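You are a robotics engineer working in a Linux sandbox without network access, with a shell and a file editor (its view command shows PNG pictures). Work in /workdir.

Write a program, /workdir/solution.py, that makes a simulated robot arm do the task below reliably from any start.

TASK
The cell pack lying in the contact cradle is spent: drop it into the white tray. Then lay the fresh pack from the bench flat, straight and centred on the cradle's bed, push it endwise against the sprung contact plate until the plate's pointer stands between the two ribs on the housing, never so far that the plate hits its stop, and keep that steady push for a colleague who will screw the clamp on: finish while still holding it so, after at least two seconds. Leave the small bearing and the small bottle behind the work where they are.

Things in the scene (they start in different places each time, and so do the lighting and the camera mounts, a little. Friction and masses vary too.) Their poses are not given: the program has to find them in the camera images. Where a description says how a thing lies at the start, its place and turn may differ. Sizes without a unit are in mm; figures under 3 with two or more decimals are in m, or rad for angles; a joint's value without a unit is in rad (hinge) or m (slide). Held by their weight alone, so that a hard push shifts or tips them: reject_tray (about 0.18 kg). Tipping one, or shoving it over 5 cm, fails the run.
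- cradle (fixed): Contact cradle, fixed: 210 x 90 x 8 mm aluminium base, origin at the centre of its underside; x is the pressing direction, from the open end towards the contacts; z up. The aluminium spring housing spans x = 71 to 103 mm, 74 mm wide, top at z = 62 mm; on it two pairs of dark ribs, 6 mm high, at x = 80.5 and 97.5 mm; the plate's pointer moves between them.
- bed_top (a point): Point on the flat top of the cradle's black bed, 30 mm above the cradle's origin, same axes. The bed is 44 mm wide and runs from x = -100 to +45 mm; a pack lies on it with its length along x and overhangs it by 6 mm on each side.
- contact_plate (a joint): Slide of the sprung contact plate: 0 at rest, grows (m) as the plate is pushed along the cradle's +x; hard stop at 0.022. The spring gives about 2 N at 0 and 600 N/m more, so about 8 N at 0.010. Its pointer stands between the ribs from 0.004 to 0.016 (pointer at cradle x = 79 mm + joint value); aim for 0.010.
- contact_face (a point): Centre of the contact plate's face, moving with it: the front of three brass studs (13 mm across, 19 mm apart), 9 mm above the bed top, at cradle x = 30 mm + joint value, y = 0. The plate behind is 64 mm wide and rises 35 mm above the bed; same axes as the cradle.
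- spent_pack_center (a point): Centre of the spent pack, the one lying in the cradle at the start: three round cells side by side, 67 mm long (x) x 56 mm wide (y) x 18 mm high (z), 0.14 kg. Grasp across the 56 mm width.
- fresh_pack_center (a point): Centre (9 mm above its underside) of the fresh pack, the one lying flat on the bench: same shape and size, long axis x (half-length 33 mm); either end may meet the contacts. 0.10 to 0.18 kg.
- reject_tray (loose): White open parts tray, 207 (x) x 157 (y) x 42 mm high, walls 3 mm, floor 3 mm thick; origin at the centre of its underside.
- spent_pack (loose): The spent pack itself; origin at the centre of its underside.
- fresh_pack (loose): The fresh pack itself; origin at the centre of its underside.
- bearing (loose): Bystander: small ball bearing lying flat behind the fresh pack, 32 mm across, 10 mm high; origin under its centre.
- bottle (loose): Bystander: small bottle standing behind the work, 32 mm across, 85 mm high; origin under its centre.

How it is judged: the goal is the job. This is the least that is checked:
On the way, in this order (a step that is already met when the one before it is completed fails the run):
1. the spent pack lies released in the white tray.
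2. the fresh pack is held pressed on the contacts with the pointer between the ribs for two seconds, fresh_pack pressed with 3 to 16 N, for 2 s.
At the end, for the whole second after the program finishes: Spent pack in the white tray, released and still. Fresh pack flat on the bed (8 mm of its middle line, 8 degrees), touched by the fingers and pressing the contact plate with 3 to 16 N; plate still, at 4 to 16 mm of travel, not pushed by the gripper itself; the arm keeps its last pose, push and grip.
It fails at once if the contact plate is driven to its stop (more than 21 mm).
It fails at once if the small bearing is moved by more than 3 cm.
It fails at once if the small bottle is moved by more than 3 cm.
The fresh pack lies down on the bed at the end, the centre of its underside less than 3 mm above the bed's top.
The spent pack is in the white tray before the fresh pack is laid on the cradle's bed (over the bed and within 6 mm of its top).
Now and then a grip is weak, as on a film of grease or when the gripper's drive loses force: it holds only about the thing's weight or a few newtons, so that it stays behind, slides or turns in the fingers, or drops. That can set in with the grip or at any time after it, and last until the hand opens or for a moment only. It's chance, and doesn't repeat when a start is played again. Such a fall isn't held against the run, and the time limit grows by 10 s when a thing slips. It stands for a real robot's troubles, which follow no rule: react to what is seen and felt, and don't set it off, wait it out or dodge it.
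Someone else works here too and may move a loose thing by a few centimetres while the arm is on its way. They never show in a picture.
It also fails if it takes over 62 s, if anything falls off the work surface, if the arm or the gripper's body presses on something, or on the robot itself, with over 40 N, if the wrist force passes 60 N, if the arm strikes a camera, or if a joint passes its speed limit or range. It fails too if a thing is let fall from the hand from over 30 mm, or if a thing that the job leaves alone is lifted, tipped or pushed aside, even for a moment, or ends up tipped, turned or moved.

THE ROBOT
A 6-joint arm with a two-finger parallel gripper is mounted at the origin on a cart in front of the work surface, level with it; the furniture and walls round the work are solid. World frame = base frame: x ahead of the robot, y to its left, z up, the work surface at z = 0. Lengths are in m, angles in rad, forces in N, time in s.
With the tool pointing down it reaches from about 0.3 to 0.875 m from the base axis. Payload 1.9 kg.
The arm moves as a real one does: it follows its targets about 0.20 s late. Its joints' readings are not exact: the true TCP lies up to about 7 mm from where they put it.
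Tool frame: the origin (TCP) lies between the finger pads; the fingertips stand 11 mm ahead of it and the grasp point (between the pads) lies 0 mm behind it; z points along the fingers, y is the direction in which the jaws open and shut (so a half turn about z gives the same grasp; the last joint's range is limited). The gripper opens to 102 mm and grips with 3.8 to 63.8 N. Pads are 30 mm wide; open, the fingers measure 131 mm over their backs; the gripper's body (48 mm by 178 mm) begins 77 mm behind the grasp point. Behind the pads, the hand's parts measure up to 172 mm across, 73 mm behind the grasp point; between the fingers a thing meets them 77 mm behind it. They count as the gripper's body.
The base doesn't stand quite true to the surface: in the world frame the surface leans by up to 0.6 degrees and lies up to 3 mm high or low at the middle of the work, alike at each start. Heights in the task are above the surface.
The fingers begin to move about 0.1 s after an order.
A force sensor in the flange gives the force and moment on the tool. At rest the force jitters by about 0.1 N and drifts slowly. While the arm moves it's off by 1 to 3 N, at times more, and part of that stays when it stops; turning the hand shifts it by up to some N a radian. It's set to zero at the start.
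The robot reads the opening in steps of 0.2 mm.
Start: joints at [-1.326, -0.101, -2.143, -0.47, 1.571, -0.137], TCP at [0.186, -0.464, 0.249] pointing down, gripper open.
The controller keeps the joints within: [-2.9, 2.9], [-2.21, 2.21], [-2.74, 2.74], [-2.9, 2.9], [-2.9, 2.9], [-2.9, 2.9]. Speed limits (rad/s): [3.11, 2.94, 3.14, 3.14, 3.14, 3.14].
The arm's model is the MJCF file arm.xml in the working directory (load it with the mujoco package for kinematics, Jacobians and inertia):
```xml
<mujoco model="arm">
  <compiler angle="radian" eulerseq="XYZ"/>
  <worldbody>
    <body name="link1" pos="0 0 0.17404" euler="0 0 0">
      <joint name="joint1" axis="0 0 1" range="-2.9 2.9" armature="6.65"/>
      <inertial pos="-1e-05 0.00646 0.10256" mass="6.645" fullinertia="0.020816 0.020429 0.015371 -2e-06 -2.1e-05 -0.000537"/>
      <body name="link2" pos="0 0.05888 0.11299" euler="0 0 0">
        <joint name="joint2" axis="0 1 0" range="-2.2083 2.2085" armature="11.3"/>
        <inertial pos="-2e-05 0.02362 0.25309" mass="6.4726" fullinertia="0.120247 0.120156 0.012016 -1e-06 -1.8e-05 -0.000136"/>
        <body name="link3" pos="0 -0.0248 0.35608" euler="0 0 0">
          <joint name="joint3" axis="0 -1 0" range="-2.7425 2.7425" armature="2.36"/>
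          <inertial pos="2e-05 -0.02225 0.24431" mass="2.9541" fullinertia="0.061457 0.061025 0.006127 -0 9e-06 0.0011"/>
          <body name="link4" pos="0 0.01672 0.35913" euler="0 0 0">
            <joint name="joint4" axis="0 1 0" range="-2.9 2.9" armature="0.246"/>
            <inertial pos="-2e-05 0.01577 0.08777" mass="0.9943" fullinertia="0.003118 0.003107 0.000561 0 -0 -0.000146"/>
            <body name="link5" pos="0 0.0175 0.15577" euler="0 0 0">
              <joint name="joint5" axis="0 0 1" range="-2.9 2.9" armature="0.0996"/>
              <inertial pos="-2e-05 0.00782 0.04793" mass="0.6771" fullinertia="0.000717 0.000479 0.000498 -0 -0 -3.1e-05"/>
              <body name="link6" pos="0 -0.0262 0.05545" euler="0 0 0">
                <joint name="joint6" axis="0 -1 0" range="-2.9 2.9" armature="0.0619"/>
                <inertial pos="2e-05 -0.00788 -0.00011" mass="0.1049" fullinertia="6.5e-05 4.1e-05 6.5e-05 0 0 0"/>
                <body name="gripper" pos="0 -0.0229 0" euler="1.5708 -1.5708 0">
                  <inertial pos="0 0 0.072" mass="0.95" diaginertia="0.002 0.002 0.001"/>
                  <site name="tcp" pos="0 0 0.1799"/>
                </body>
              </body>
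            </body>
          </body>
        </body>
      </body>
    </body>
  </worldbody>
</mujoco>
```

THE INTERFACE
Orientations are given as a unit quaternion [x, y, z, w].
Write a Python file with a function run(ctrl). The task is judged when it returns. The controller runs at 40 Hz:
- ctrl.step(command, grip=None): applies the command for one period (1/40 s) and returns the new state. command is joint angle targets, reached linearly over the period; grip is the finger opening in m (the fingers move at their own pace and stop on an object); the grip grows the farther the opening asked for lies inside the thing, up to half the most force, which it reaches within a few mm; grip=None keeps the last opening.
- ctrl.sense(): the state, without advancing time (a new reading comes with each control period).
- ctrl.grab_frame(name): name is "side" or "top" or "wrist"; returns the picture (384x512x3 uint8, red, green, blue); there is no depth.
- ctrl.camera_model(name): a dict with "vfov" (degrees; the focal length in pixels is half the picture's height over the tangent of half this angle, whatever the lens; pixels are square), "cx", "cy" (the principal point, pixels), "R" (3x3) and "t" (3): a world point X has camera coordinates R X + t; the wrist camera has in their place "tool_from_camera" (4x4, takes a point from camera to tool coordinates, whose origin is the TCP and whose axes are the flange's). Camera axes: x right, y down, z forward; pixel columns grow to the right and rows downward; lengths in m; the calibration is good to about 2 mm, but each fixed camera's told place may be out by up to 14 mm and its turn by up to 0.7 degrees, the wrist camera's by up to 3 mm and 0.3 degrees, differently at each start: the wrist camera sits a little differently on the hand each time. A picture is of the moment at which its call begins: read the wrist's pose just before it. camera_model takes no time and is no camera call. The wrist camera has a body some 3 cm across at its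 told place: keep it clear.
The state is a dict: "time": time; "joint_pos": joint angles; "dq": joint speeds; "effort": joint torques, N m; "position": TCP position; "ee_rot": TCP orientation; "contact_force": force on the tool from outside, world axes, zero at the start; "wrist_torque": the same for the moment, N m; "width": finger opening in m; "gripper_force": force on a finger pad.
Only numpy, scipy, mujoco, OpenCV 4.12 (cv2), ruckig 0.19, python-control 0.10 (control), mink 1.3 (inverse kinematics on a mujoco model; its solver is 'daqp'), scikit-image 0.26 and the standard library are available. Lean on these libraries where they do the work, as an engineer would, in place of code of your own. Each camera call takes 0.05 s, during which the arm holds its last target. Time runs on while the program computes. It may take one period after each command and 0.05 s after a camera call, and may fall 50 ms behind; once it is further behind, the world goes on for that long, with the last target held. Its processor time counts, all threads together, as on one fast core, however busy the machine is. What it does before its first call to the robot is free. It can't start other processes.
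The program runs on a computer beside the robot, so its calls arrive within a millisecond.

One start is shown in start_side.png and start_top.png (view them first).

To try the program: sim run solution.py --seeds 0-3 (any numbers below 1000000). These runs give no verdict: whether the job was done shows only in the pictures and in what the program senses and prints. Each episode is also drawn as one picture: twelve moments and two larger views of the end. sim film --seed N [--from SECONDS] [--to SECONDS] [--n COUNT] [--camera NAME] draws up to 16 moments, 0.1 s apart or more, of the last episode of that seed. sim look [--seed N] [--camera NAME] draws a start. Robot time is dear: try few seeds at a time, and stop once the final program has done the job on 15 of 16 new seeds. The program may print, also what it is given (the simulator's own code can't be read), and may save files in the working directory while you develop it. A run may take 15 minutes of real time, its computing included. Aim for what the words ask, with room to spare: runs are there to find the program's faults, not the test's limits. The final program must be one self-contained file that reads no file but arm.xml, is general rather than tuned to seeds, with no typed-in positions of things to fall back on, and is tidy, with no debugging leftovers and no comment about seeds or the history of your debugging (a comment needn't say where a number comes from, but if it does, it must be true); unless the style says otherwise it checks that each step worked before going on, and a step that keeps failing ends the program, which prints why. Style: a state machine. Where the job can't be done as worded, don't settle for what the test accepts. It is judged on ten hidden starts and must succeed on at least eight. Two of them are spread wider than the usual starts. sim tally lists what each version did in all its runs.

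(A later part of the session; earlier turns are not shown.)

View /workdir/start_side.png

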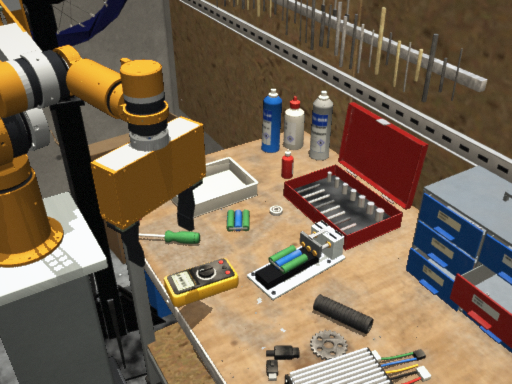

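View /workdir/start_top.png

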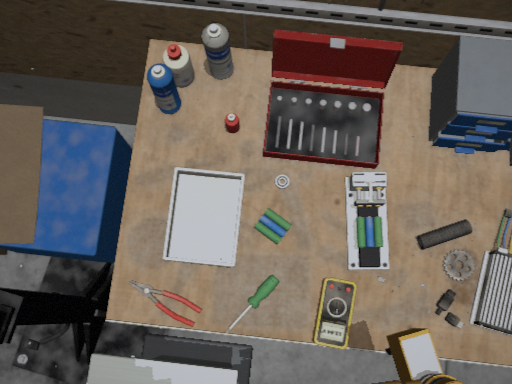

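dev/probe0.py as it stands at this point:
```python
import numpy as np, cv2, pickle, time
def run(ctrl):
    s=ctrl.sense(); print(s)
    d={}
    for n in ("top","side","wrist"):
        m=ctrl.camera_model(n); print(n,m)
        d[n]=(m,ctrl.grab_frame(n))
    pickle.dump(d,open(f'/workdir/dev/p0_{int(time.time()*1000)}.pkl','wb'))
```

```bash
cd /workdir; cat > solution.py <<'E'
"""Swap the cell pack in the contact cradle and hold the fresh one on the contacts.

A state machine (Job) drives the arm (Arm) from what it sees (View).  The top camera
gives the rough layout; all precise work is measured with the wrist camera, by fitting
the outlines of simple models to the picture.

A thing's pose is [x, y, z, yaw, pitch, roll] in the world frame; a pack's origin is its
centre.  The hand always points down, so its pose is [x, y, z, yaw].
"""
import itertools
from collections import Counter, deque

import cv2
import mink
import mujoco
import numpy as np
from ruckig import InputParameter, Ruckig, Trajectory
from scipy.ndimage import map_coordinates
from scipy.optimize import least_squares
from scipy.spatial.transform import Rotation

DT = 1 / 40

# Sizes (m)
CELL_RADIUS = 0.009
CELL_PITCH = 0.019
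PACK_HALF_LENGTH = 0.0335
PACK_WIDTH = 0.056
BED_TOP = 0.030
CONTACT_X = 0.030           # the studs' face at rest, in the cradle's frame
TRAY_FLOOR = 0.003
TRAY_INSIDE = np.array([0.1005, 0.0755, 0.042])

# Handling (m, s, N)
TRAVEL_Z = 0.115            # TCP height at which hand and pack clear the bottle and the cradle
SEARCH_Z = 0.22
PEEK_RISE = 0.034           # TCP above a pack's centre for the last look before grasping
GRASP_RISE = 0.005          # TCP above a pack's centre when grasping: the tips clear the bench
TEST_LIFT = 0.012
OPEN, SHUT = 0.070, 0.044
LAY_GAP = 0.009             # between pack and studs when the pack is laid down
TARGET_TRAVEL = 0.010
TRAVEL_TOLERANCE = 0.003
HOLD_TIME = 2.6
MIN_GRIP_FORCE = 12.0
TOUCH_FORCE = 3.5
BUMP_FORCE = 7.0
PUSH_FORCE = (3.0, 16.0)
MAX_VISITS = 12             # a state entered more often than this keeps failing

# Speed (m/s) and acceleration (m/s^2)
FAST, CARRY, NEAR, SLOW, CREEP = (0.5, 1.5), (0.3, 0.8), (0.15, 0.8), (0.025, 0.3), (0.006, 0.2)


class Failure(Exception):
    """The job cannot go on."""


# ------------------------------------------------------------------------------ geometry

def place(pose, points):
    """Points of a thing's own frame, in the world."""
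    return Rotation.from_euler("ZYX", pose[3:]).apply(points) + pose[:3]


def relative(frame, pose):
    """A pose as seen from another pose."""
    back = Rotation.from_euler("ZYX", frame[3:]).inv()
    turn = back * Rotation.from_euler("ZYX", pose[3:])
    return np.r_[back.apply(pose[:3] - frame[:3]), turn.as_euler("ZYX")]


def compose(frame, pose):
    """The inverse of relative()."""
    turn = Rotation.from_euler("ZYX", frame[3:]) * Rotation.from_euler("ZYX", pose[3:])
    return np.r_[place(frame, pose[:3]), turn.as_euler("ZYX")]


def level(position, yaw):
    return np.r_[position, yaw, 0.0, 0.0]


def nearest_half_turn(yaw, reference):
    """yaw or its reverse, whichever is nearer to the reference."""
    return reference + (yaw - reference + np.pi / 2) % np.pi - np.pi / 2


def gap(a, b):
    """Horizontal distance."""
    return np.linalg.norm(a[:2] - b[:2])


def box(xs, ys, zs):
    """All points with the given coordinates (mm)."""
    return np.array(list(itertools.product(xs, ys, zs))) / 1000


RING = np.exp(2j * np.pi * np.arange(32) / 32)


def cell(y):
    return np.array([(x, y + 9 * p.real, 9 * p.imag) for x in (-32.5, 32.5) for p in RING]) / 1000


def screw(x, y):
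    return np.array([(x + 4.5 * p.real, y + 4.5 * p.imag, z) for z in (8, 11) for p in RING]) / 1000


# A model is a list of convex parts, topmost first.  Each has the colour cue that is higher
# inside its outline than outside, or None if it only hides what is beneath it.
GREEN, BLUE, DARK, PALE = range(4)
PACK = [(cell(0), BLUE), (cell(-19), GREEN), (cell(19), GREEN)]
CRADLE = [
    *[(box((x - 1, x + 1), (12 * s, 35 * s), (62, 68)), DARK)       # ribs
      for x in (80.5, 97.5) for s in (-1, 1)],
    (box((71, 103), (-37, 37), (8, 62)), None),                     # housing
    (box((30, 71), (-32, 32), (30, 66)), None),                     # plate and guide rods
    (box((-100, 45), (-22, 22), (8, 30)), DARK),                    # bed
    *[(screw(62, y), DARK) for y in (-36, 36)],
    (box((-105, 105), (-45, 45), (0, 8)), PALE),                    # base
]
TRAY = [(box((-103.5, 103.5), (-78.5, 78.5), (0, 42)), PALE)]
PACK_HULL = np.vstack([cell(-20), cell(20)]) * [1.06, 1, 1]

# How far each coordinate of a pose may stray from its first guess at little cost in a fit
FREE = np.array([0.05, 0.05, 0.05, 1.0, 0.3, 0.3])
STANDING = np.array([0.05, 0.05, 0.01, 1.0, 0.003, 0.003])
FROM_AFAR = np.array([0.05, 0.05, 0.0005, 1.0, 0.002, 0.002])


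def underside(pack):
    """Height of a pack's lowest point."""
    return place(pack, np.vstack([part for part, _ in PACK]))[:, 2].min()


# -------------------------------------------------------------------------------- vision

class View:
    """One picture, with the camera's pose at the moment it was taken."""

    BODY_ROW = 316          # the gripper's body fills the wrist picture below this row

    def __init__(self, image, camera, state):
        self.rgb = image.astype(np.float32).transpose(2, 0, 1)
        focal = image.shape[0] / 2 / np.tan(np.radians(camera["vfov"]) / 2)
        self.K = np.array([[focal, 0, camera["cx"]], [0, focal, camera["cy"]], [0, 0, 1]])
        r, g, b = self.rgb
        self.cues = np.stack([(g - (r + b) / 2) / 50, (b - (r + g) / 2) / 80,
                              -np.log(g + 20), 3 * np.log((b + 10) / (r + 10))])
        self.cues[:, [0, -1]] = self.cues[:, :, [0, -1]] = np.nan   # NaN: not to be seen

        tool = np.eye(4)
        tool[:3, :3] = Rotation.from_quat(state["ee_rot"]).as_matrix()
        tool[:3, 3] = state["position"]
        self.hand = level(tool[:3, 3], np.arctan2(tool[1, 0], tool[0, 0]))
        if "tool_from_camera" not in camera:
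            self.R, self.t = np.asarray(camera["R"]), np.asarray(camera["t"])
            return
        to_camera = np.linalg.inv(tool @ camera["tool_from_camera"])
        self.R, self.t = to_camera[:3, :3], to_camera[:3, 3]
        self.cues[:, self.BODY_ROW:] = np.nan
        pad = state["width"] * 1000 / 2
        for s in (-1, 1):
            finger = np.vstack([box((-15, 15), (s * pad, s * (pad + 15)), (-11,)),
                                box((-15, 15), (s * pad, s * (pad + 36)), (73,))])
            self.hide(place(self.hand, finger))

    def project(self, points):
        p = (points @ self.R.T + self.t) @ self.K.T
        return p[..., :2] / p[..., 2:]

    def onto_plane(self, pixels, z):
        rays = np.c_[pixels, np.ones(len(pixels))] @ np.linalg.inv(self.K).T @ self.R
        eye = -self.R.T @ self.t
        return eye + rays * (z - eye[2]) / rays[:, 2:]

    def hide(self, points):
        """Ignore the part of the picture that a convex body covers."""
        hull = cv2.convexHull(np.round(self.project(points)).astype(np.int32))
        for cue in self.cues:
            cv2.fillConvexPoly(cue, hull, np.nan)

    def outline(self, model, pose, spacing):
        """Samples of a model's outlines: its own points, outward picture normals, cues."""
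        samples, covers = [], []
        for vertices, cue in model:
            pixels = self.project(place(pose, vertices)).astype(np.float32)
            ring = cv2.convexHull(pixels, returnPoints=False).ravel()
            if cue is not None:
                ends = np.roll(ring, -1)
                sides = pixels[ends] - pixels[ring]
                lengths = np.linalg.norm(sides, axis=1)
                arc = np.r_[0, np.cumsum(lengths)]
                at = np.arange(0.5, arc[-1], spacing)
                k = np.searchsorted(arc, at) - 1
                share = ((at - arc[k]) / lengths[k])[:, None]
                points = vertices[ring[k]] * (1 - share) + vertices[ends[k]] * share
                normals = sides[k, ::-1] * [1, -1] / lengths[k, None]
                seen = np.array([all(cv2.pointPolygonTest(c, tuple(p), False) < 0 for c in covers)
                                 for p in self.project(place(pose, points))])
                samples.append((points[seen], normals[seen], np.full(seen.sum(), cue)))
            covers.append(pixels[ring])
        return [np.concatenate(column) for column in zip(*samples)]

    def search(self, model, guess, span, step, turns):
        """The best pose on a horizontal grid round the guess, and its outline contrast."""
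        ticks = np.arange(-span, span + step / 2, step)
        shifts = np.array(list(itertools.product(ticks, ticks, [0.0])))
        margin = max(1.5, 0.8 * step * self.K[0, 0] / (self.R @ guess[:3] + self.t)[2])
        last = np.array(self.cues.shape[:0:-1]) - 1
        best, best_score = guess, -np.inf
        for turn in turns:
            pose = guess + [0, 0, 0, turn, 0, 0]
            points, normals, cue = self.outline(model, pose, 2.5 * margin)
            pixels = self.project(place(pose, points) + shifts[:, None])
            inner, outer = (np.rint(pixels + s * margin * normals).astype(int).clip(0, last)
                            for s in (-1, 1))
            drop = (self.cues[cue, inner[..., 1], inner[..., 0]]
                    - self.cues[cue, outer[..., 1], outer[..., 0]])
            scores = np.nansum(drop.clip(-1, 1), axis=1) / len(points)
            if scores.max() > best_score:
                best, best_score = pose + np.r_[shifts[scores.argmax()], 0, 0, 0], scores.max()
        return best, best_score

    def refine(self, model, guess, slack, reaches=(6, 4, 2, 2)):
        """Pull a model's outlines onto the picture's edges, looking ever less far (pixels).

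        Returns the pose and the share of the visible outline that lies on an edge.
        """
        prior = np.r_[guess, 0.0]       # the last value swells or shrinks all outlines (pixels)
        scale = np.r_[slack, 0.5]
        x, quality = prior, 0.0
        for reach in reaches:
            points, normals, cue = self.outline(model, x[:6], 4)
            pixels = self.project(place(x[:6], points))
            steps = np.arange(-reach - 1, reach + 1.1, 0.5)
            u, v = (pixels[:, None] + steps[:, None] * normals[:, None]).transpose(2, 0, 1)
            profile = np.zeros(u.shape)
            for c in set(cue):
                profile[cue == c] = map_coordinates(self.cues[c], [v[cue == c], u[cue == c]],
                                                    order=1, cval=np.nan)
            visible = np.isfinite(profile).all(axis=1)
            drop, steps = np.nan_to_num(profile[:, :-4] - profile[:, 4:]), steps[2:-2]
            peak = drop.max(axis=1)
            ok = visible & (peak > 0.2)
            if ok.sum() < 20:
                return guess, 0.0
            points, normals, pixels, drop, peak = (a[ok] for a in (points, normals, pixels, drop, peak))
            weight = (drop - 0.7 * peak[:, None]).clip(0)
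            weight *= abs(steps - steps[drop.argmax(axis=1), None]) <= 1.5
            edges = pixels + (weight @ steps / weight.sum(axis=1))[:, None] * normals

            def residuals(p):
                misses = ((self.project(place(p[:6], points)) - edges) * normals).sum(axis=1)
                return np.r_[misses + p[6], (p - prior) / scale]

            fit = least_squares(residuals, x, loss="cauchy", f_scale=reach / 3,
                                x_scale=[0.001] * 3 + [0.02] * 3 + [1], max_nfev=5)
            x, quality = fit.x, (abs(fit.fun[:len(points)]) < 1).sum() / visible.sum()
        return x[:6], quality

    def packs(self, z):
        """Rough poses of all packs in sight (a blue cell between two green), taken at height z."""
        r, g, b = self.rgb
        floor = 8 + 0.03 * (r + g + b)
        green = (g - np.maximum(r, b) > floor / 2).astype(np.float32)
        blue = cv2.morphologyEx((b - np.maximum(r, g) > floor).astype(np.uint8),
                                cv2.MORPH_OPEN, np.ones((3, 3)))
        found = []
        for contour in cv2.findContours(blue, cv2.RETR_EXTERNAL, cv2.CHAIN_APPROX_SIMPLE)[0]:
            border = self.onto_plane(contour[:, 0], z + CELL_RADIUS / 2)[:, :2]
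            centre, size, angle = cv2.minAreaRect(border.astype(np.float32))
            if not (0.03 < max(size) < 0.1 and 0.007 < min(size) < 0.035):
                continue
            pose = level([*centre, z], np.radians(angle + 90 * (size[1] > size[0])))
            flanks = (self.project(place(pose, box((-16, -8, 0, 8, 16), (y,), (5,)))) for y in (-19, 19))
            if all(map_coordinates(green, f.T[::-1], order=0).mean() > 0.5 for f in flanks):
                found.append(pose)
        return found

    def fit_pack(self, rough):
        """Precise pose of a roughly known pack, or None.  Tries other heights if need be."""
        pixel = self.project(rough[None, :3])
        best, best_quality = None, 0.55
        for rise in (0, -0.02, 0.02, -0.045):
            guess = np.r_[self.onto_plane(pixel, rough[2] + rise)[0], rough[3:]]
            guess, _ = self.search(PACK, guess, 0.012, 0.002, [0])
            pose, quality = self.refine(PACK, guess, FREE)
            if quality > best_quality:
                best, best_quality = pose, quality
            if quality > 0.8:
                break
        return best

    def tray(self):
        """Rough pose of the tray: the brightest wide patch within the arm's reach."""
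        brightness = cv2.blur(self.rgb.min(axis=0), (55, 55))[::4, ::4]
        rows, columns = 4 * np.indices(brightness.shape).reshape(2, -1)
        spots = self.onto_plane(np.c_[columns, rows], 0.0)
        reachable = (spots[:, 0] > 0.3) & (np.linalg.norm(spots, axis=1) < 0.875)
        guess = level(spots[np.argmax(brightness.ravel() * reachable)], 0.0)
        guess, _ = self.search(TRAY, guess, 0.06, 0.006, np.radians(np.arange(-90, 90, 5)))
        return self.refine(TRAY, guess, FROM_AFAR)


# -------------------------------------------------------------------------------- motion

class Arm:
    """Straight, jerk-limited moves with the hand pointing down, and the robot's senses."""

    def __init__(self, ctrl, model):
        self.ctrl = ctrl
        self.state = ctrl.sense()
        self.configuration = mink.Configuration(model, self.state["joint_pos"])
        self.task = mink.FrameTask("tcp", "site", position_cost=1.0, orientation_cost=0.3)
        self.limits = [mink.ConfigurationLimit(model, min_distance_from_limits=0.03),
                       mink.VelocityLimit(model, {model.joint(j).name: 2.5 for j in range(model.njnt)})]
        x_axis = Rotation.from_quat(self.state["ee_rot"]).apply([1, 0, 0])
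        self.target = np.r_[self.state["position"], np.arctan2(x_axis[1], x_axis[0])]
        self.forces = deque([self.state["contact_force"]], maxlen=12)

    def step(self, target=None, grip=None):
        if target is not None:
            self.target = np.array(target)
            turn = mink.SO3.from_rpy_radians(np.pi, 0.0, self.target[3])
            self.task.set_target(mink.SE3.from_rotation_and_translation(turn, self.target[:3]))
            for _ in range(2):
                speeds = mink.solve_ik(self.configuration, [self.task], DT / 2, "daqp",
                                       damping=1e-9, limits=self.limits)
                self.configuration.integrate_inplace(speeds, DT / 2)
        self.state = self.ctrl.step(self.configuration.q, grip)
        self.forces.append(self.state["contact_force"])

    def wait(self, seconds, grip=None):
        for _ in range(round(seconds / DT)):
            self.step(grip=grip)

    def force(self, samples=12):
        return np.mean(list(self.forces)[-samples:], axis=0)

    def move(self, goal, pace, stop=lambda: False, settle=True):
        """Go to a hand pose.  Returns True, with the arm still under way, as soon as stop() holds."""
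        start, way = self.target, np.asarray(goal) - self.target
        length = max(np.linalg.norm(way[:3]), 1e-4)
        speed, acceleration = (min(limit / length, turning / max(abs(way[3]), 1e-4))
                               for limit, turning in zip(pace, (1.6, 4.0)))
        plan, path = InputParameter(1), Trajectory(1)
        plan.current_position, plan.target_position = [0.0], [1.0]
        plan.max_velocity, plan.max_acceleration = [speed], [acceleration]
        plan.max_jerk = [8 * acceleration]
        Ruckig(1).calculate(plan, path)
        for t in np.arange(DT, path.duration + DT, DT):
            self.step(start + way * path.at_time(min(t, path.duration))[0][0])
            if stop():
                return True
        for _ in range(round(0.7 / DT) if settle else 0):
            error = np.linalg.norm(self.state["position"] - self.target[:3])
            if error < 0.001 and abs(self.state["dq"]).max() < 0.02:
                break
            self.step()
            if stop():
                return True
        return False

    def move_to_height(self, z, pace, **options):
        return self.move(np.r_[self.target[:2], z, self.target[3]], pace, **options)

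    def lower_until(self, z, pace, force):
        """Go down towards height z; returns True if something bore up the hand on the way."""
        rest = self.force()[2]
        if not self.move_to_height(z, pace, stop=lambda: self.force(3)[2] - rest > force):
            return False
        self.step(np.r_[self.target[:2], self.state["position"][2], self.target[3]])
        self.wait(0.3)
        return True

    def set_fingers(self, opening):
        self.wait(0.25, opening)
        for _ in range(round(0.8 / DT)):
            before = self.state["width"]
            self.wait(0.075)
            if abs(self.state["width"] - before) < 0.0003:
                break

    def hand_empty(self):
        return self.state["width"] < PACK_WIDTH - 0.007

    def grip_firm(self):
        return (abs(self.state["width"] - PACK_WIDTH) < 0.004
                and self.state["gripper_force"] > MIN_GRIP_FORCE)

    def look(self, camera="wrist"):
        self.state = self.ctrl.sense()
        return View(self.ctrl.grab_frame(camera), self.ctrl.camera_model(camera), self.state)


# ------------------------------------------------------------------------- state machine

class Job:
    """Each state is a method that checks its own outcome and returns the next state."""

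    def __init__(self, arm):
        self.arm = arm
        self.park = arm.target.copy()
        self.cradle = self.tray = None
        self.packs = {}                 # last known poses, by name
        self.current = "spent"          # the pack being worked on
        self.in_hand = None             # its pose in the hand, as last seen
        self.gripped = None             # its pose in the hand when the fingers shut
        self.push_zero = None           # force reading before the push
        self.trouble = "none"

    def run(self):
        state, visits = self.survey, Counter()
        while state is not None:
            visits[state] += 1
            if visits[state] > MAX_VISITS:
                raise Failure(f"{state.__name__} keeps failing ({self.trouble})")
            state = state()

    def recover(self, trouble, state):
        self.trouble = trouble
        print(f"{self.arm.state['time']:.1f} s, {self.current} pack: {trouble} -> {state.__name__}")
        return state

    # ---- perception

    @property
    def pack(self):
        return self.packs[self.current]

    def pick_out(self, view):
        """Rough pose of the current pack among those in sight, or None."""
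        other = self.packs["fresh" if self.current == "spent" else "spent"]
        found = view.packs(self.pack[2])
        twin = min(view.packs(other[2]), key=lambda p: gap(p, other), default=None)
        if twin is not None and gap(twin, other) < 0.06:
            same = [p for p in found if gap(view.project(p[:3]), view.project(twin[:3])) < 10]
            if len(found) > 1 or (same and gap(twin, other) < gap(same[0], self.pack)):
                found = [p for p in found if not any(p is s for s in same)]
        rough = min(found, key=lambda p: gap(p, self.pack), default=None)
        if rough is not None:
            rough[3] = nearest_half_turn(rough[3], view.hand[3])
        return rough

    def see_pack(self, view):
        """Update the current pack's pose from a wrist view, then mask the pack out of it."""
        rough = self.pick_out(view)
        pose = None if rough is None else view.fit_pack(rough)
        if pose is None:
            return False
        self.packs[self.current] = pose
        view.hide(place(pose, PACK_HULL))
        return True

    def see_held_pack(self, view):
        self.packs[self.current] = compose(view.hand, self.in_hand)
        if not self.see_pack(view):
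            return False
        self.in_hand = relative(view.hand, self.pack)
        return True

    def see_cradle(self, view, span=0.006):
        guess, _ = view.search(CRADLE, self.cradle, span, 0.003, span * np.array([-2, -1, 0, 1, 2]))
        pose, quality = view.refine(CRADLE, guess, STANDING)
        if quality > 0.6:
            self.cradle = pose
        return quality > 0.6

    def see_tray(self, view):
        guess, _ = view.search(TRAY, self.tray, 0.07, 0.005, np.radians(np.arange(-20, 21, 4)))
        pose, quality = view.refine(TRAY, guess, STANDING, reaches=(10, 6, 3, 2))
        if quality > 0.5:
            self.tray = pose
        return quality > 0.5

    def see_pack_on_bed(self):
        """The held pack's pose relative to its seat on the untouched studs, or None."""
        view = self.arm.look()
        if not (self.see_held_pack(view) and self.see_cradle(view)):
            return None
        return relative(self.seat(0.0), self.pack)

    def slipped(self):
        change = self.in_hand - self.gripped
        return np.linalg.norm(change[:3]) > 0.003 or abs(change[4:]).max() > np.radians(6)

    def pack_in_tray(self):
        centre = relative(self.tray, self.pack)[:3]
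        return bool((abs(centre) < TRAY_INSIDE - [0.015, 0.015, 0.012]).all())

    # ---- goals

    def seat(self, travel):
        """Pose of a pack lying true on the bed with the plate pushed in by travel."""
        x = CONTACT_X - PACK_HALF_LENGTH + travel
        return compose(self.cradle, level([x, 0, BED_TOP + CELL_RADIUS], 0))

    def hand_for(self, pack, z=None):
        """Hand pose that brings the held pack to a pose, or to stand over it at hand height z."""
        yaw = pack[3] - self.in_hand[3]
        x, y, height = place(level(pack[:3], yaw), -self.in_hand[:3])
        return np.array([x, y, height if z is None else z, yaw])

    def above_pack(self, z):
        bearing = np.arctan2(self.pack[1], self.pack[0])
        yaw = nearest_half_turn(self.pack[3], self.arm.target[3])
        if abs(yaw - bearing) > 2.2 or gap(self.pack, self.arm.target) > 0.06:
            yaw = nearest_half_turn(yaw, self.cradle[3])
        return np.r_[self.pack[:2], z, yaw]

    def lined_up(self, distance):
        turn = nearest_half_turn(self.pack[3] - self.arm.target[3], 0)
        return gap(self.pack, self.arm.target) < distance and abs(turn) < np.radians(6)

    def carry(self, goal):
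        """Carry the pack over to a place; returns False if it dropped on the way."""
        arm = self.arm
        dropped = (arm.move_to_height(TRAVEL_Z, CARRY, stop=arm.hand_empty, settle=False)
                   or arm.move(goal, CARRY, stop=arm.hand_empty))
        self.packs[self.current] = np.r_[arm.state["position"], self.pack[3:]]
        return not dropped

    def set_down(self, surface):
        """Lower the held pack until it is felt to rest on a surface at about the given height."""
        arm = self.arm
        contact = arm.state["position"][2] - (underside(self.pack) - surface)
        if arm.target[2] > contact + 0.007:
            arm.move_to_height(contact + 0.005, NEAR)
        arm.wait(0.2)
        return arm.lower_until(contact - 0.006, CREEP, TOUCH_FORCE)

    # ---- states: finding things

    def survey(self):
        view = self.arm.look("top")
        found = view.packs(BED_TOP + CELL_RADIUS)
        if len(found) != 2:
            return self.recover(f"{len(found)} packs seen instead of two", self.survey)
        turns = np.radians([base + d for base in (0, 180) for d in range(-12, 13, 3)])
        fits = [view.search(CRADLE, level([*p[:2], 0], p[3]), 0.051, 0.003, turns) for p in found]
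        cradled = int(fits[1][1] > fits[0][1])
        self.cradle, cradle_quality = view.refine(CRADLE, fits[cradled][0], FROM_AFAR, (2, 2))
        self.cradle[3] = (self.cradle[3] + np.pi) % (2 * np.pi) - np.pi
        self.tray, tray_quality = view.tray()
        if min(cradle_quality, tray_quality) < 0.35:
            return self.recover("cradle or tray not recognised", self.survey)
        spent, fresh = found[cradled], found[1 - cradled]
        fresh[:3] = view.onto_plane(view.project(fresh[None, :3]), CELL_RADIUS)[0]
        self.packs = {"spent": spent, "fresh": fresh}
        return self.measure_cradle

    def measure_cradle(self):
        """See the cradle from close by; its shift also corrects the top camera's other finds."""
        arm, rough = self.arm, self.cradle
        arm.step(grip=OPEN)
        arm.move(np.r_[self.seat(-LAY_GAP)[:2], TRAVEL_Z + 0.02, rough[3]], FAST)
        view = arm.look()
        self.see_pack(view)
        if not self.see_cradle(view, span=0.036):
            return self.recover("cradle not recognised from close by", self.measure_cradle)
        for pose in (self.tray, self.packs["fresh"]):
            pose[:3] += self.cradle[:3] - rough[:3]
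        return self.sight

    def find_lost_pack(self):
        arm = self.arm
        self.pack[2] = self.cradle[2] + CELL_RADIUS
        arm.step(grip=OPEN)
        arm.move_to_height(max(arm.target[2], TRAVEL_Z), NEAR, settle=False)
        arm.move(np.r_[self.pack[:2], SEARCH_Z, arm.target[3]], FAST)
        view = arm.look()
        if self.see_pack(view):
            if self.current == "spent" and self.pack_in_tray():
                return self.check_tray
            return self.sight
        arm.move(self.park, FAST)
        rough = self.pick_out(arm.look("top"))
        if rough is None:
            raise Failure(f"the {self.current} pack is nowhere to be seen")
        self.packs[self.current] = rough
        return self.sight

    # ---- states: picking up

    def sight(self):
        """Stand over the pack, lined up with it."""
        arm = self.arm
        if arm.target[2] < TRAVEL_Z:
            arm.move_to_height(TRAVEL_Z, CARRY, settle=False)
        arm.move(self.above_pack(TRAVEL_Z), FAST)
        if not self.see_pack(arm.look()):
            return self.recover("not where it was", self.find_lost_pack)
        return self.approach if self.lined_up(0.012) else self.sight

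    def approach(self):
        """Bring the fingertips just above the pack and make sure it is still there."""
        self.arm.move(self.above_pack(self.pack[2] + PEEK_RISE + self.pack_tilt()), NEAR)
        if not (self.see_pack(self.arm.look()) and self.lined_up(0.006)):
            return self.recover("moved during the approach", self.sight)
        return self.grasp

    def pack_tilt(self):
        """How much a leaning pack's ends stand above and below those of a flat one."""
        return self.pack[2] - CELL_RADIUS - underside(self.pack)

    def grasp(self):
        arm = self.arm
        arm.move(self.above_pack(arm.target[2]), NEAR)
        z = self.pack[2] - CELL_PITCH * abs(np.sin(self.pack[5])) + GRASP_RISE
        if arm.lower_until(z, SLOW, BUMP_FORCE):
            arm.move_to_height(arm.target[2] + 0.0015, SLOW)
        if not (self.see_pack(arm.look()) and self.lined_up(0.006)):
            return self.recover("not between the fingers", self.sight)
        if arm.target[2] > z + 0.006:
            return self.recover("fingers blocked on the way down", self.sight)
        return self.grip

    def grip(self):
        arm = self.arm
        arm.set_fingers(SHUT)
        view = arm.look()
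        if not (arm.grip_firm() and self.see_pack(view)):
            return self.recover("no firm grip", self.let_go)
        self.gripped = self.in_hand = relative(view.hand, self.pack)
        return self.test_lift

    def test_lift(self):
        arm = self.arm
        z, surface = arm.target[2], underside(self.pack)
        arm.move_to_height(z + TEST_LIFT, NEAR)
        seen = self.see_held_pack(arm.look())
        if seen and arm.grip_firm() and not self.slipped():
            return self.carry_to_tray if self.current == "spent" else self.carry_to_cradle
        clearance = underside(self.pack) - surface
        arm.lower_until(max(z, arm.target[2] - clearance), SLOW, TOUCH_FORCE)
        return self.recover("slipped on lifting", self.let_go)

    def let_go(self):
        """Open the hand on a pack that rests on something, to take it afresh."""
        self.arm.set_fingers(OPEN)
        self.arm.move_to_height(self.arm.target[2] + PEEK_RISE - GRASP_RISE, NEAR)
        if self.see_pack(self.arm.look()) and self.lined_up(0.012):
            return self.approach
        return self.sight

    # ---- states: the spent pack

    def tray_goal(self):
        yaw = nearest_half_turn(self.tray[3], self.cradle[3])
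        return self.hand_for(level(self.tray[:3], yaw), TRAVEL_Z)

    def carry_to_tray(self):
        if not self.carry(self.tray_goal()):
            return self.recover("dropped", self.find_lost_pack)
        view = self.arm.look()
        if not self.see_held_pack(view):
            return self.recover("not seen in the hand", self.carry_to_tray)
        if not self.see_tray(view):
            return self.recover("tray not recognised", self.carry_to_tray)
        return self.put_in_tray if gap(self.pack, self.tray) < 0.012 else self.carry_to_tray

    def put_in_tray(self):
        if not (self.set_down(self.tray[2] + TRAY_FLOOR) or self.arm.hand_empty()):
            if self.see_held_pack(self.arm.look()) and underside(self.pack) > self.tray[2] + 0.015:
                return self.recover("tray floor not reached", self.put_in_tray)
        self.arm.set_fingers(OPEN)
        self.pack[2] = self.tray[2] + TRAY_FLOOR + CELL_RADIUS
        self.arm.move_to_height(TRAVEL_Z, CARRY)
        return self.check_tray

    def check_tray(self):
        view = self.arm.look()
        if not self.see_pack(view):
            return self.recover("not seen in the tray", self.find_lost_pack)
        self.see_tray(view)
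        if not self.pack_in_tray():
            return self.recover("not in the tray", self.sight)
        self.current = "fresh"
        return self.sight

    # ---- states: the fresh pack

    def carry_to_cradle(self):
        if not self.carry(self.hand_for(self.seat(-LAY_GAP), TRAVEL_Z)):
            return self.recover("dropped", self.find_lost_pack)
        if self.see_pack_on_bed() is None:
            return self.recover("pack or cradle not recognised", self.carry_to_cradle)
        return self.align

    def align(self):
        """Hold the pack just above the bed, straight and centred."""
        arm = self.arm
        goal = self.hand_for(self.seat(-LAY_GAP)) + [0, 0, self.pack_tilt() + 0.005, 0]
        if gap(goal, arm.target) > 0.004:
            arm.move(np.r_[goal[:2], arm.target[2], goal[3]], NEAR)
        arm.move(goal, NEAR)
        offset = self.see_pack_on_bed()
        if arm.hand_empty():
            return self.recover("dropped", self.find_lost_pack)
        if offset is None:
            return self.recover("pack or cradle not recognised", self.carry_to_cradle)
        true = gap(offset, [-LAY_GAP, 0]) < 0.0015 and abs(offset[3]) < np.radians(1.5)
        return self.lay if true else self.align

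    def lay(self):
        touched = self.set_down(self.seat(-LAY_GAP)[2] - CELL_RADIUS)
        offset = self.see_pack_on_bed()
        if not (touched and self.arm.grip_firm() and self.lies_true(offset)):
            return self.recover("not lying true on the bed", self.let_go)
        if self.slipped():
            return self.recover("shifted in the fingers", self.let_go)
        self.arm.wait(0.2)
        self.push_zero = self.arm.force()
        return self.push

    @staticmethod
    def lies_true(offset):
        return (offset is not None and abs(offset[1]) < 0.004 and abs(offset[2]) < 0.003
                and abs(offset[3:]).max() < np.radians(5))

    def push_force(self, samples):
        return (self.push_zero - self.arm.force(samples)) @ self.push_axis()

    def push_axis(self):
        return np.array([np.cos(self.cradle[3]), np.sin(self.cradle[3]), 0.0])

    def slide(self, distance):
        """Move along the bed; returns True if the push grew too hard."""
        goal = self.arm.target + np.r_[distance * self.push_axis(), 0]
        return self.arm.move(goal, SLOW, stop=lambda: distance > 0 and self.push_force(3) > PUSH_FORCE[1])

    def push(self):
        """Advance in short strokes, looking after each, until the pointer stands midway."""
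        travel = relative(self.seat(0.0), self.pack)[0]
        if self.slide(min(TARGET_TRAVEL - travel, 0.012)):
            return self.recover("push too hard", self.back_off)
        offset = self.see_pack_on_bed()
        if not self.lies_true(offset) or self.slipped() or not self.arm.grip_firm():
            return self.recover("slipped during the push", self.back_off)
        return self.hold if abs(offset[0] - TARGET_TRAVEL) < 0.001 else self.push

    def hold(self):
        arm = self.arm
        until = arm.state["time"] + HOLD_TIME
        while arm.state["time"] < until:
            arm.wait(0.15)
            offset, force = self.see_pack_on_bed(), self.push_force(6)
            if not self.lies_true(offset) or self.slipped() or not arm.grip_firm():
                return self.recover("slipped during the hold", self.back_off)
            if abs(offset[0] - TARGET_TRAVEL) > TRAVEL_TOLERANCE:
                return self.recover("pointer off its mark", self.push)
            if not PUSH_FORCE[0] < force < PUSH_FORCE[1]:
                return self.recover(f"push reads {force:.1f} N", self.back_off)
        print(f"Done at {arm.state['time']:.1f} s: plate at {offset[0] * 1000:.1f} mm, "
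              f"push {force:.1f} N, pack {offset[1] * 1000:.1f} mm and "
              f"{np.degrees(offset[3]):.1f} degrees off the middle line.")
        return None

    def back_off(self):
        """Unload the spring before the fingers open, or it would shoot the pack off the bed."""
        self.slide(min(0.0, -0.003 - relative(self.seat(0.0), self.pack)[0]))
        return self.let_go


def run(ctrl):
    model = mujoco.MjModel.from_xml_path("arm.xml")
    try:
        Job(Arm(ctrl, model)).run()
    except Failure as reason:
        print(f"Stopped: {reason}")
E
cat > dev/mk.py <<'E'
# builds dev/run.py = solution + recorder (+ optional fault file)
import sys
src=open('/workdir/solution.py').read()
src+='''
import pickle as _p, time as _t, traceback as _tb
class _Rec:
    def __init__(s,c): s.c=c; s.log=[]; s.frames=[]; s.st='-'; s.ev=[]
    def sense(s): return s.c.sense()
    def camera_model(s,n): return s.c.camera_model(n)
    def step(s,q,g=None):
        st=s.c.step(q,g); s.log.append((s.st,s.job.arm.target.copy(),g,st)); return st
    def grab_frame(s,n):
        st=s.c.sense(); im=s.c.grab_frame(n); s.frames.append((s.st,n,s.c.camera_model(n),st,im)); return im
_FAULT=None
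def run(ctrl):
    model = mujoco.MjModel.from_xml_path("arm.xml")
    rec=_Rec(ctrl); job=rec.job=Job(Arm(rec,model))
    np.set_printoptions(precision=1,suppress=True,linewidth=200); U=np.array([1e3]*3+[57.3]*3)
    def wrap(name):
        f=getattr(job,name)
        def g():
            rec.st=name
            if _FAULT: _FAULT(job,name,rec)
            r=f()
            s=job.arm.state
            line=f"{s['time']:.1f} {name} pack {job.pack*U if job.packs else ''} hand {job.in_hand*U if job.in_hand is not None else ''} w {s['width']*1e3:.1f} gf {s['gripper_force']:.0f}"
            if job.current=='fresh' and name in('align','lay','push','hold','carry_to_cradle'): line+=f" off {relative(job.seat(0.),job.pack)*U}"
            if name in('survey','measure_cradle','carry_to_tray','check_tray') and job.tray is not None: line+=f" cr {job.cradle*U} tray {job.tray*U}"
            rec.ev.append(line)
            return r
        g.__name__=name; setattr(job,name,g)
    for n in _STATES: wrap(n)
    try: job.run()
    except Failure as e: print("Stopped:",e)
    except Exception: print(_tb.format_exc()); raise
    finally:
        fn=f'/workdir/dev/rec/r_{int(_t.time()*1000)}.pkl'; print(fn)
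        _p.dump((rec.frames,rec.log,rec.ev),open(fn,'wb'))
'''
import re
body=src[src.index('# ---- states: finding'):src.index('def run(ctrl)')]
used=set(re.findall(r'self\.(\w+)(?![\w(\[.])',body))|{'survey'}
states=[n for n in re.findall(r'    def (\w+)\(self\)',body) if n in used]
src+=f'_STATES={states}\n'
if len(sys.argv)>1: src+=open(sys.argv[1]).read()
open('/workdir/dev/run.py','w').write(src); print(states)
E
mkdir -p dev/rec; python dev/mk.py
for s in $(seq 100 139); do sim look --seed $s --camera top; done | tail -1
cat > dev/t3.py <<'E'
import sys,pickle,glob,time; sys.path.insert(0,'.')
from solution import *
np.set_printoptions(precision=1,suppress=True,linewidth=200); U=np.array([1e3]*3+[57.3]*3)
fr,_=pickle.load(open(sorted(glob.glob('dev/p1_*'))[0],'rb')); _,_,m,st,_=fr[0]
class A:
    target=np.zeros(4); state=st
    def look(s,c): return View(s.im,m,st)
oref=View.refine
Q=[]
def ref(s,*a,**k):
    r=oref(s,*a,**k); Q.append(round(float(r[1]),2)); return r
View.refine=ref
out=[]
for i in list(range(1,9))+list(range(11,51)):
    a=A(); a.im=cv2.imread(f'pics/look_{i}.png')[...,::-1]; j=Job(a); t=time.process_time(); Q.clear()
    r=j.survey(); print(i,r.__name__,Q,round(time.process_time()-t,2), *( [(p*U)[[0,1,3]] for p in (j.cradle,j.tray,j.packs['fresh'])] if j.packs else []))
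    im=a.im[...,::-1].copy(); v=a.look(0)
    if j.packs:
      for mo,p in((CRADLE,j.cradle),(TRAY,j.tray),(PACK,j.packs['fresh'])):
        for q in v.project(place(p,v.outline(mo,p,3)[0])): cv2.circle(im,tuple(np.round(q).astype(int)),0,(0,0,255),-1)
    out.append(im[90:330,90:430])
cv2.imwrite('dev/m.png',np.vstack([np.hstack(out[i:i+6]) for i in range(0,48,6)]))
E
OMP_NUM_THREADS=1 python dev/t3.py
```

View /workdir/dev/m.png

```text
['survey', 'measure_cradle', 'find_lost_pack', 'sight', 'approach', 'grasp', 'grip', 'test_lift', 'let_go', 'carry_to_tray', 'put_in_tray', 'check_tray', 'carry_to_cradle', 'align', 'lay', 'push', 'hold', 'back_off']
picture: /workdir/pics/look_50.png
1 measure_cradle [0.85, 0.99] 0.56 [478.3   5.6   3.5] [ 471.  -374.3    3.4] [ 502.  -132.5   74.5]
2 measure_cradle [0.85, 1.0] 0.54 [ 526.9 -295.4    8.7] [577.7  -6.3  -0.6] [ 523.4 -160.   104. ]
3 measure_cradle [0.81, 0.98] 0.55 [512.1  56.9  -5.5] [ 542.6 -387.1   -6.2] [ 439.2 -166.7   68. ]
4 measure_cradle [0.81, 0.99] 0.54 [ 516.5 -391.3    1.9] [565.3 -20.2  -5.2] [ 506.4 -276.6  152.9]
5 measure_cradle [0.87, 0.99] 0.54 [539.9  93.9  -5.9] [ 442.1 -311.1   -4.1] [ 536.2 -160.9  130.1]
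6 measure_cradle [0.71, 0.99] 0.55 [ 502.4 -398.8   -3. ] [546.   33.   -7.2] [ 469.3 -163.2   56. ]
7 measure_cradle [0.78, 0.99] 0.55 [534.5 -57.   -0.6] [ 517.5 -381.8    4.1] [ 464.3 -230.4  132.4]
8 measure_cradle [0.82, 1.0] 0.54 [ 427.8 -323.    -4. ] [509.9  69.2   6.5] [575.6 -90.2 157.1]
11 measure_cradle [0.77, 1.0] 0.56 [ 497.7 -324.6   -1.4] [456.2 -27.8   2.9] [ 462.6 -214.1  168.7]
12 measure_cradle [0.71, 0.98] 0.55 [ 495.3 -385.4    0.4] [532.6  42.7  -3.8] [ 429.6 -229.4  139.7]
13 measure_cradle [0.75, 0.99] 0.54 [604.4 -27.   -1.6] [ 528.3 -332.1    2.7] [ 460.5 -174.5   95.6]
14 measure_cradle [0.81, 0.98] 0.55 [ 521.4 -396.2    6.1] [537.5 -28.4   2.4] [ 431.6 -291.2   79.5]
15 measure_cradle [0.8, 0.99] 0.55 [520.5 -28.9  -6.1] [ 525.4 -341.8   -1. ] [ 477.7 -151.1  141.5]
16 measure_cradle [0.75, 0.99] 0.53 [475.7  69.4   1.6] [ 533.  -421.9    2.2] [ 441.  -176.2  102.8]
17 measure_cradle [0.85, 0.98] 0.55 [ 532.  -389.3   -0. ] [501.9  21.5  -5.4] [ 454.6 -126.6  111. ]
18 measure_cradle [0.74, 0.98] 0.55 [502.1 -63.2   4.8] [ 517.8 -421.7    9.5] [ 441.2 -182.3   41.4]
19 measure_cradle [0.87, 0.99] 0.55 [489.7  45.7  -4.1] [ 506.2 -428.8    5.4] [ 397.2 -239.9   28.6]
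20 measure_cradle [0.8, 0.99] 0.53 [ 499.8 -362.3   -2.4] [558.4  22.6   0.1] [ 388.6 -225.2  162.7]
21 measure_cradle [0.84, 0.96] 0.55 [ 369.3 -322.3   -1.4] [572.1  17.3   1.6] [ 422.6 -101.9  109.2]
22 measure_cradle [0.78, 0.94] 0.53 [459.1 -11.6   3.9] [ 529.6 -433.     9.1] [ 475.4 -200.8  157.9]
23 measure_cradle [0.83, 0.98] 0.6 [479.2 -19.6  -7.8] [ 465.7 -338.2   -3.2] [ 428.1 -130.8  143.1]
24 measure_cradle [0.77, 0.88] 0.57 [584.8  22.8   0.5] [ 525.4 -369.5   -7.6] [ 480.5 -211.4   36.3]
25 measure_cradle [0.89, 0.99] 0.57 [ 524.2 -386.     2.8] [579.3  25.8  -0.6] [ 494.  -181.4   21.4]
26 measure_cradle [0.89, 0.99] 0.59 [ 461.2 -373.3    5.5] [578.    4.8  -1.8] [ 494.9 -217.7  102.5]
27 measure_cradle [0.82, 0.98] 0.57 [487.2   7.4   6. ] [ 498.9 -310.5   -0.9] [ 440.  -148.4  145.4]
28 measure_cradle [0.75, 1.0] 0.55 [528.5 -38.5  -3.9] [ 512.3 -375.6   -3.4] [ 481.6 -219.8  108.3]
29 measure_cradle [0.78, 0.96] 0.56 [ 508.9 -337.8   -6. ] [577.7  37.8   6.1] [ 463.3 -114.5   48.7]
30 measure_cradle [0.84, 0.99] 0.52 [ 503.1 -325.4    1. ] [535.2 -10.7   3.3] [ 452.8 -195.6  103.9]
31 measure_cradle [0.83, 0.99] 0.56 [485.5 -50.2   3.1] [ 524.6 -365.4   -1.9] [ 432.8 -197.1   23.6]
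32 measure_cradle [0.77, 0.88] 0.55 [467.6  40.1   1.5] [ 520.4 -283.4   -1.6] [ 413.8 -146.1   13.3]
33 measure_cradle [0.8, 0.98] 0.53 [ 482.7 -300.3   -5.8] [464.9  19.4   5.1] [ 498.3 -145.9   87.6]
34 measure_cradle [0.78, 0.98] 0.57 [ 516.  -338.3   -6.5] [513.4  51.   -5. ] [ 468.4 -199.8  129.7]
35 measure_cradle [0.8, 0.98] 0.54 [ 499.8 -326.3    4.9] [459.  -28.5   1.8] [ 378.7 -196.2  126.4]
36 measure_cradle [0.76, 0.98] 0.52 [538.4 -37.2  -6.4] [ 512.2 -400.6    5.1] [ 443.3 -152.8  105.1]
37 measure_cradle [0.82, 0.99] 0.53 [578.3 -56.2   9.1] [ 514.6 -397.3    8.3] [ 508.3 -228.3  149.4]
38 measure_cradle [0.86, 0.99] 0.54 [519.7  21.4   7.2] [ 523.  -403.3    5.2] [ 578.6 -215.1   44.2]
39 measure_cradle [0.81, 0.98] 0.49 [ 526.4 -421.7   -0.5] [474.4 -78.3   7.1] [ 493.7 -261.6   47.3]
40 measure_cradle [0.9, 1.0] 0.55 [ 513.3 -378.4    5.3] [448.8  20.1  -4.1] [ 462.7 -195.7  123. ]
41 measure_cradle [0.84, 0.99] 0.55 [ 554.1 -375.4   -0.6] [545.2  21.1   1.3] [ 428.6 -134.7   71.4]
42 measure_cradle [0.79, 0.97] 0.55 [576.3 -13.5  -7.3] [ 510.6 -382.5    0. ] [ 482.1 -243.3   98. ]
43 measure_cradle [0.74, 1.0] 0.52 [ 540.9 -372.     4.6] [580.   51.2   5.7] [ 566.9 -183.9   72.5]
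44 measure_cradle [0.8, 0.91] 0.55 [483.5  -7.9   2.2] [ 511.8 -331.5    7.4] [ 454.1 -164.1  140.7]
45 measure_cradle [0.81, 1.0] 0.53 [ 494.9 -400.7    5.1] [560.4  39.7   2.7] [ 391.3 -273.3  148.8]
46 measure_cradle [0.74, 0.98] 0.56 [555.4   3.6   7.3] [ 518.6 -405.3   -1.1] [ 485.3 -223.2  172.4]
47 measure_cradle [0.71, 0.98] 0.53 [534.  -35.1  -6.5] [ 467.  -319.6   -9.8] [ 440.4 -146.7  171.1]
48 measure_cradle [0.89, 0.84] 0.55 [492.  -22.    3.1] [ 534.6 -373.4   -1.8] [ 569.4 -173.4  154.8]
49 measure_cradle [0.87, 0.93] 0.58 [511.9  32.1  -7.6] [ 519.4 -384.     5.9] [ 461.3 -212.4  109.8]
50 measure_cradle [0.77, 0.97] 0.54 [539.1   5.1 -10.2] [ 389.5 -324.3    0. ] [ 448.5 -124.6  126.2]
```

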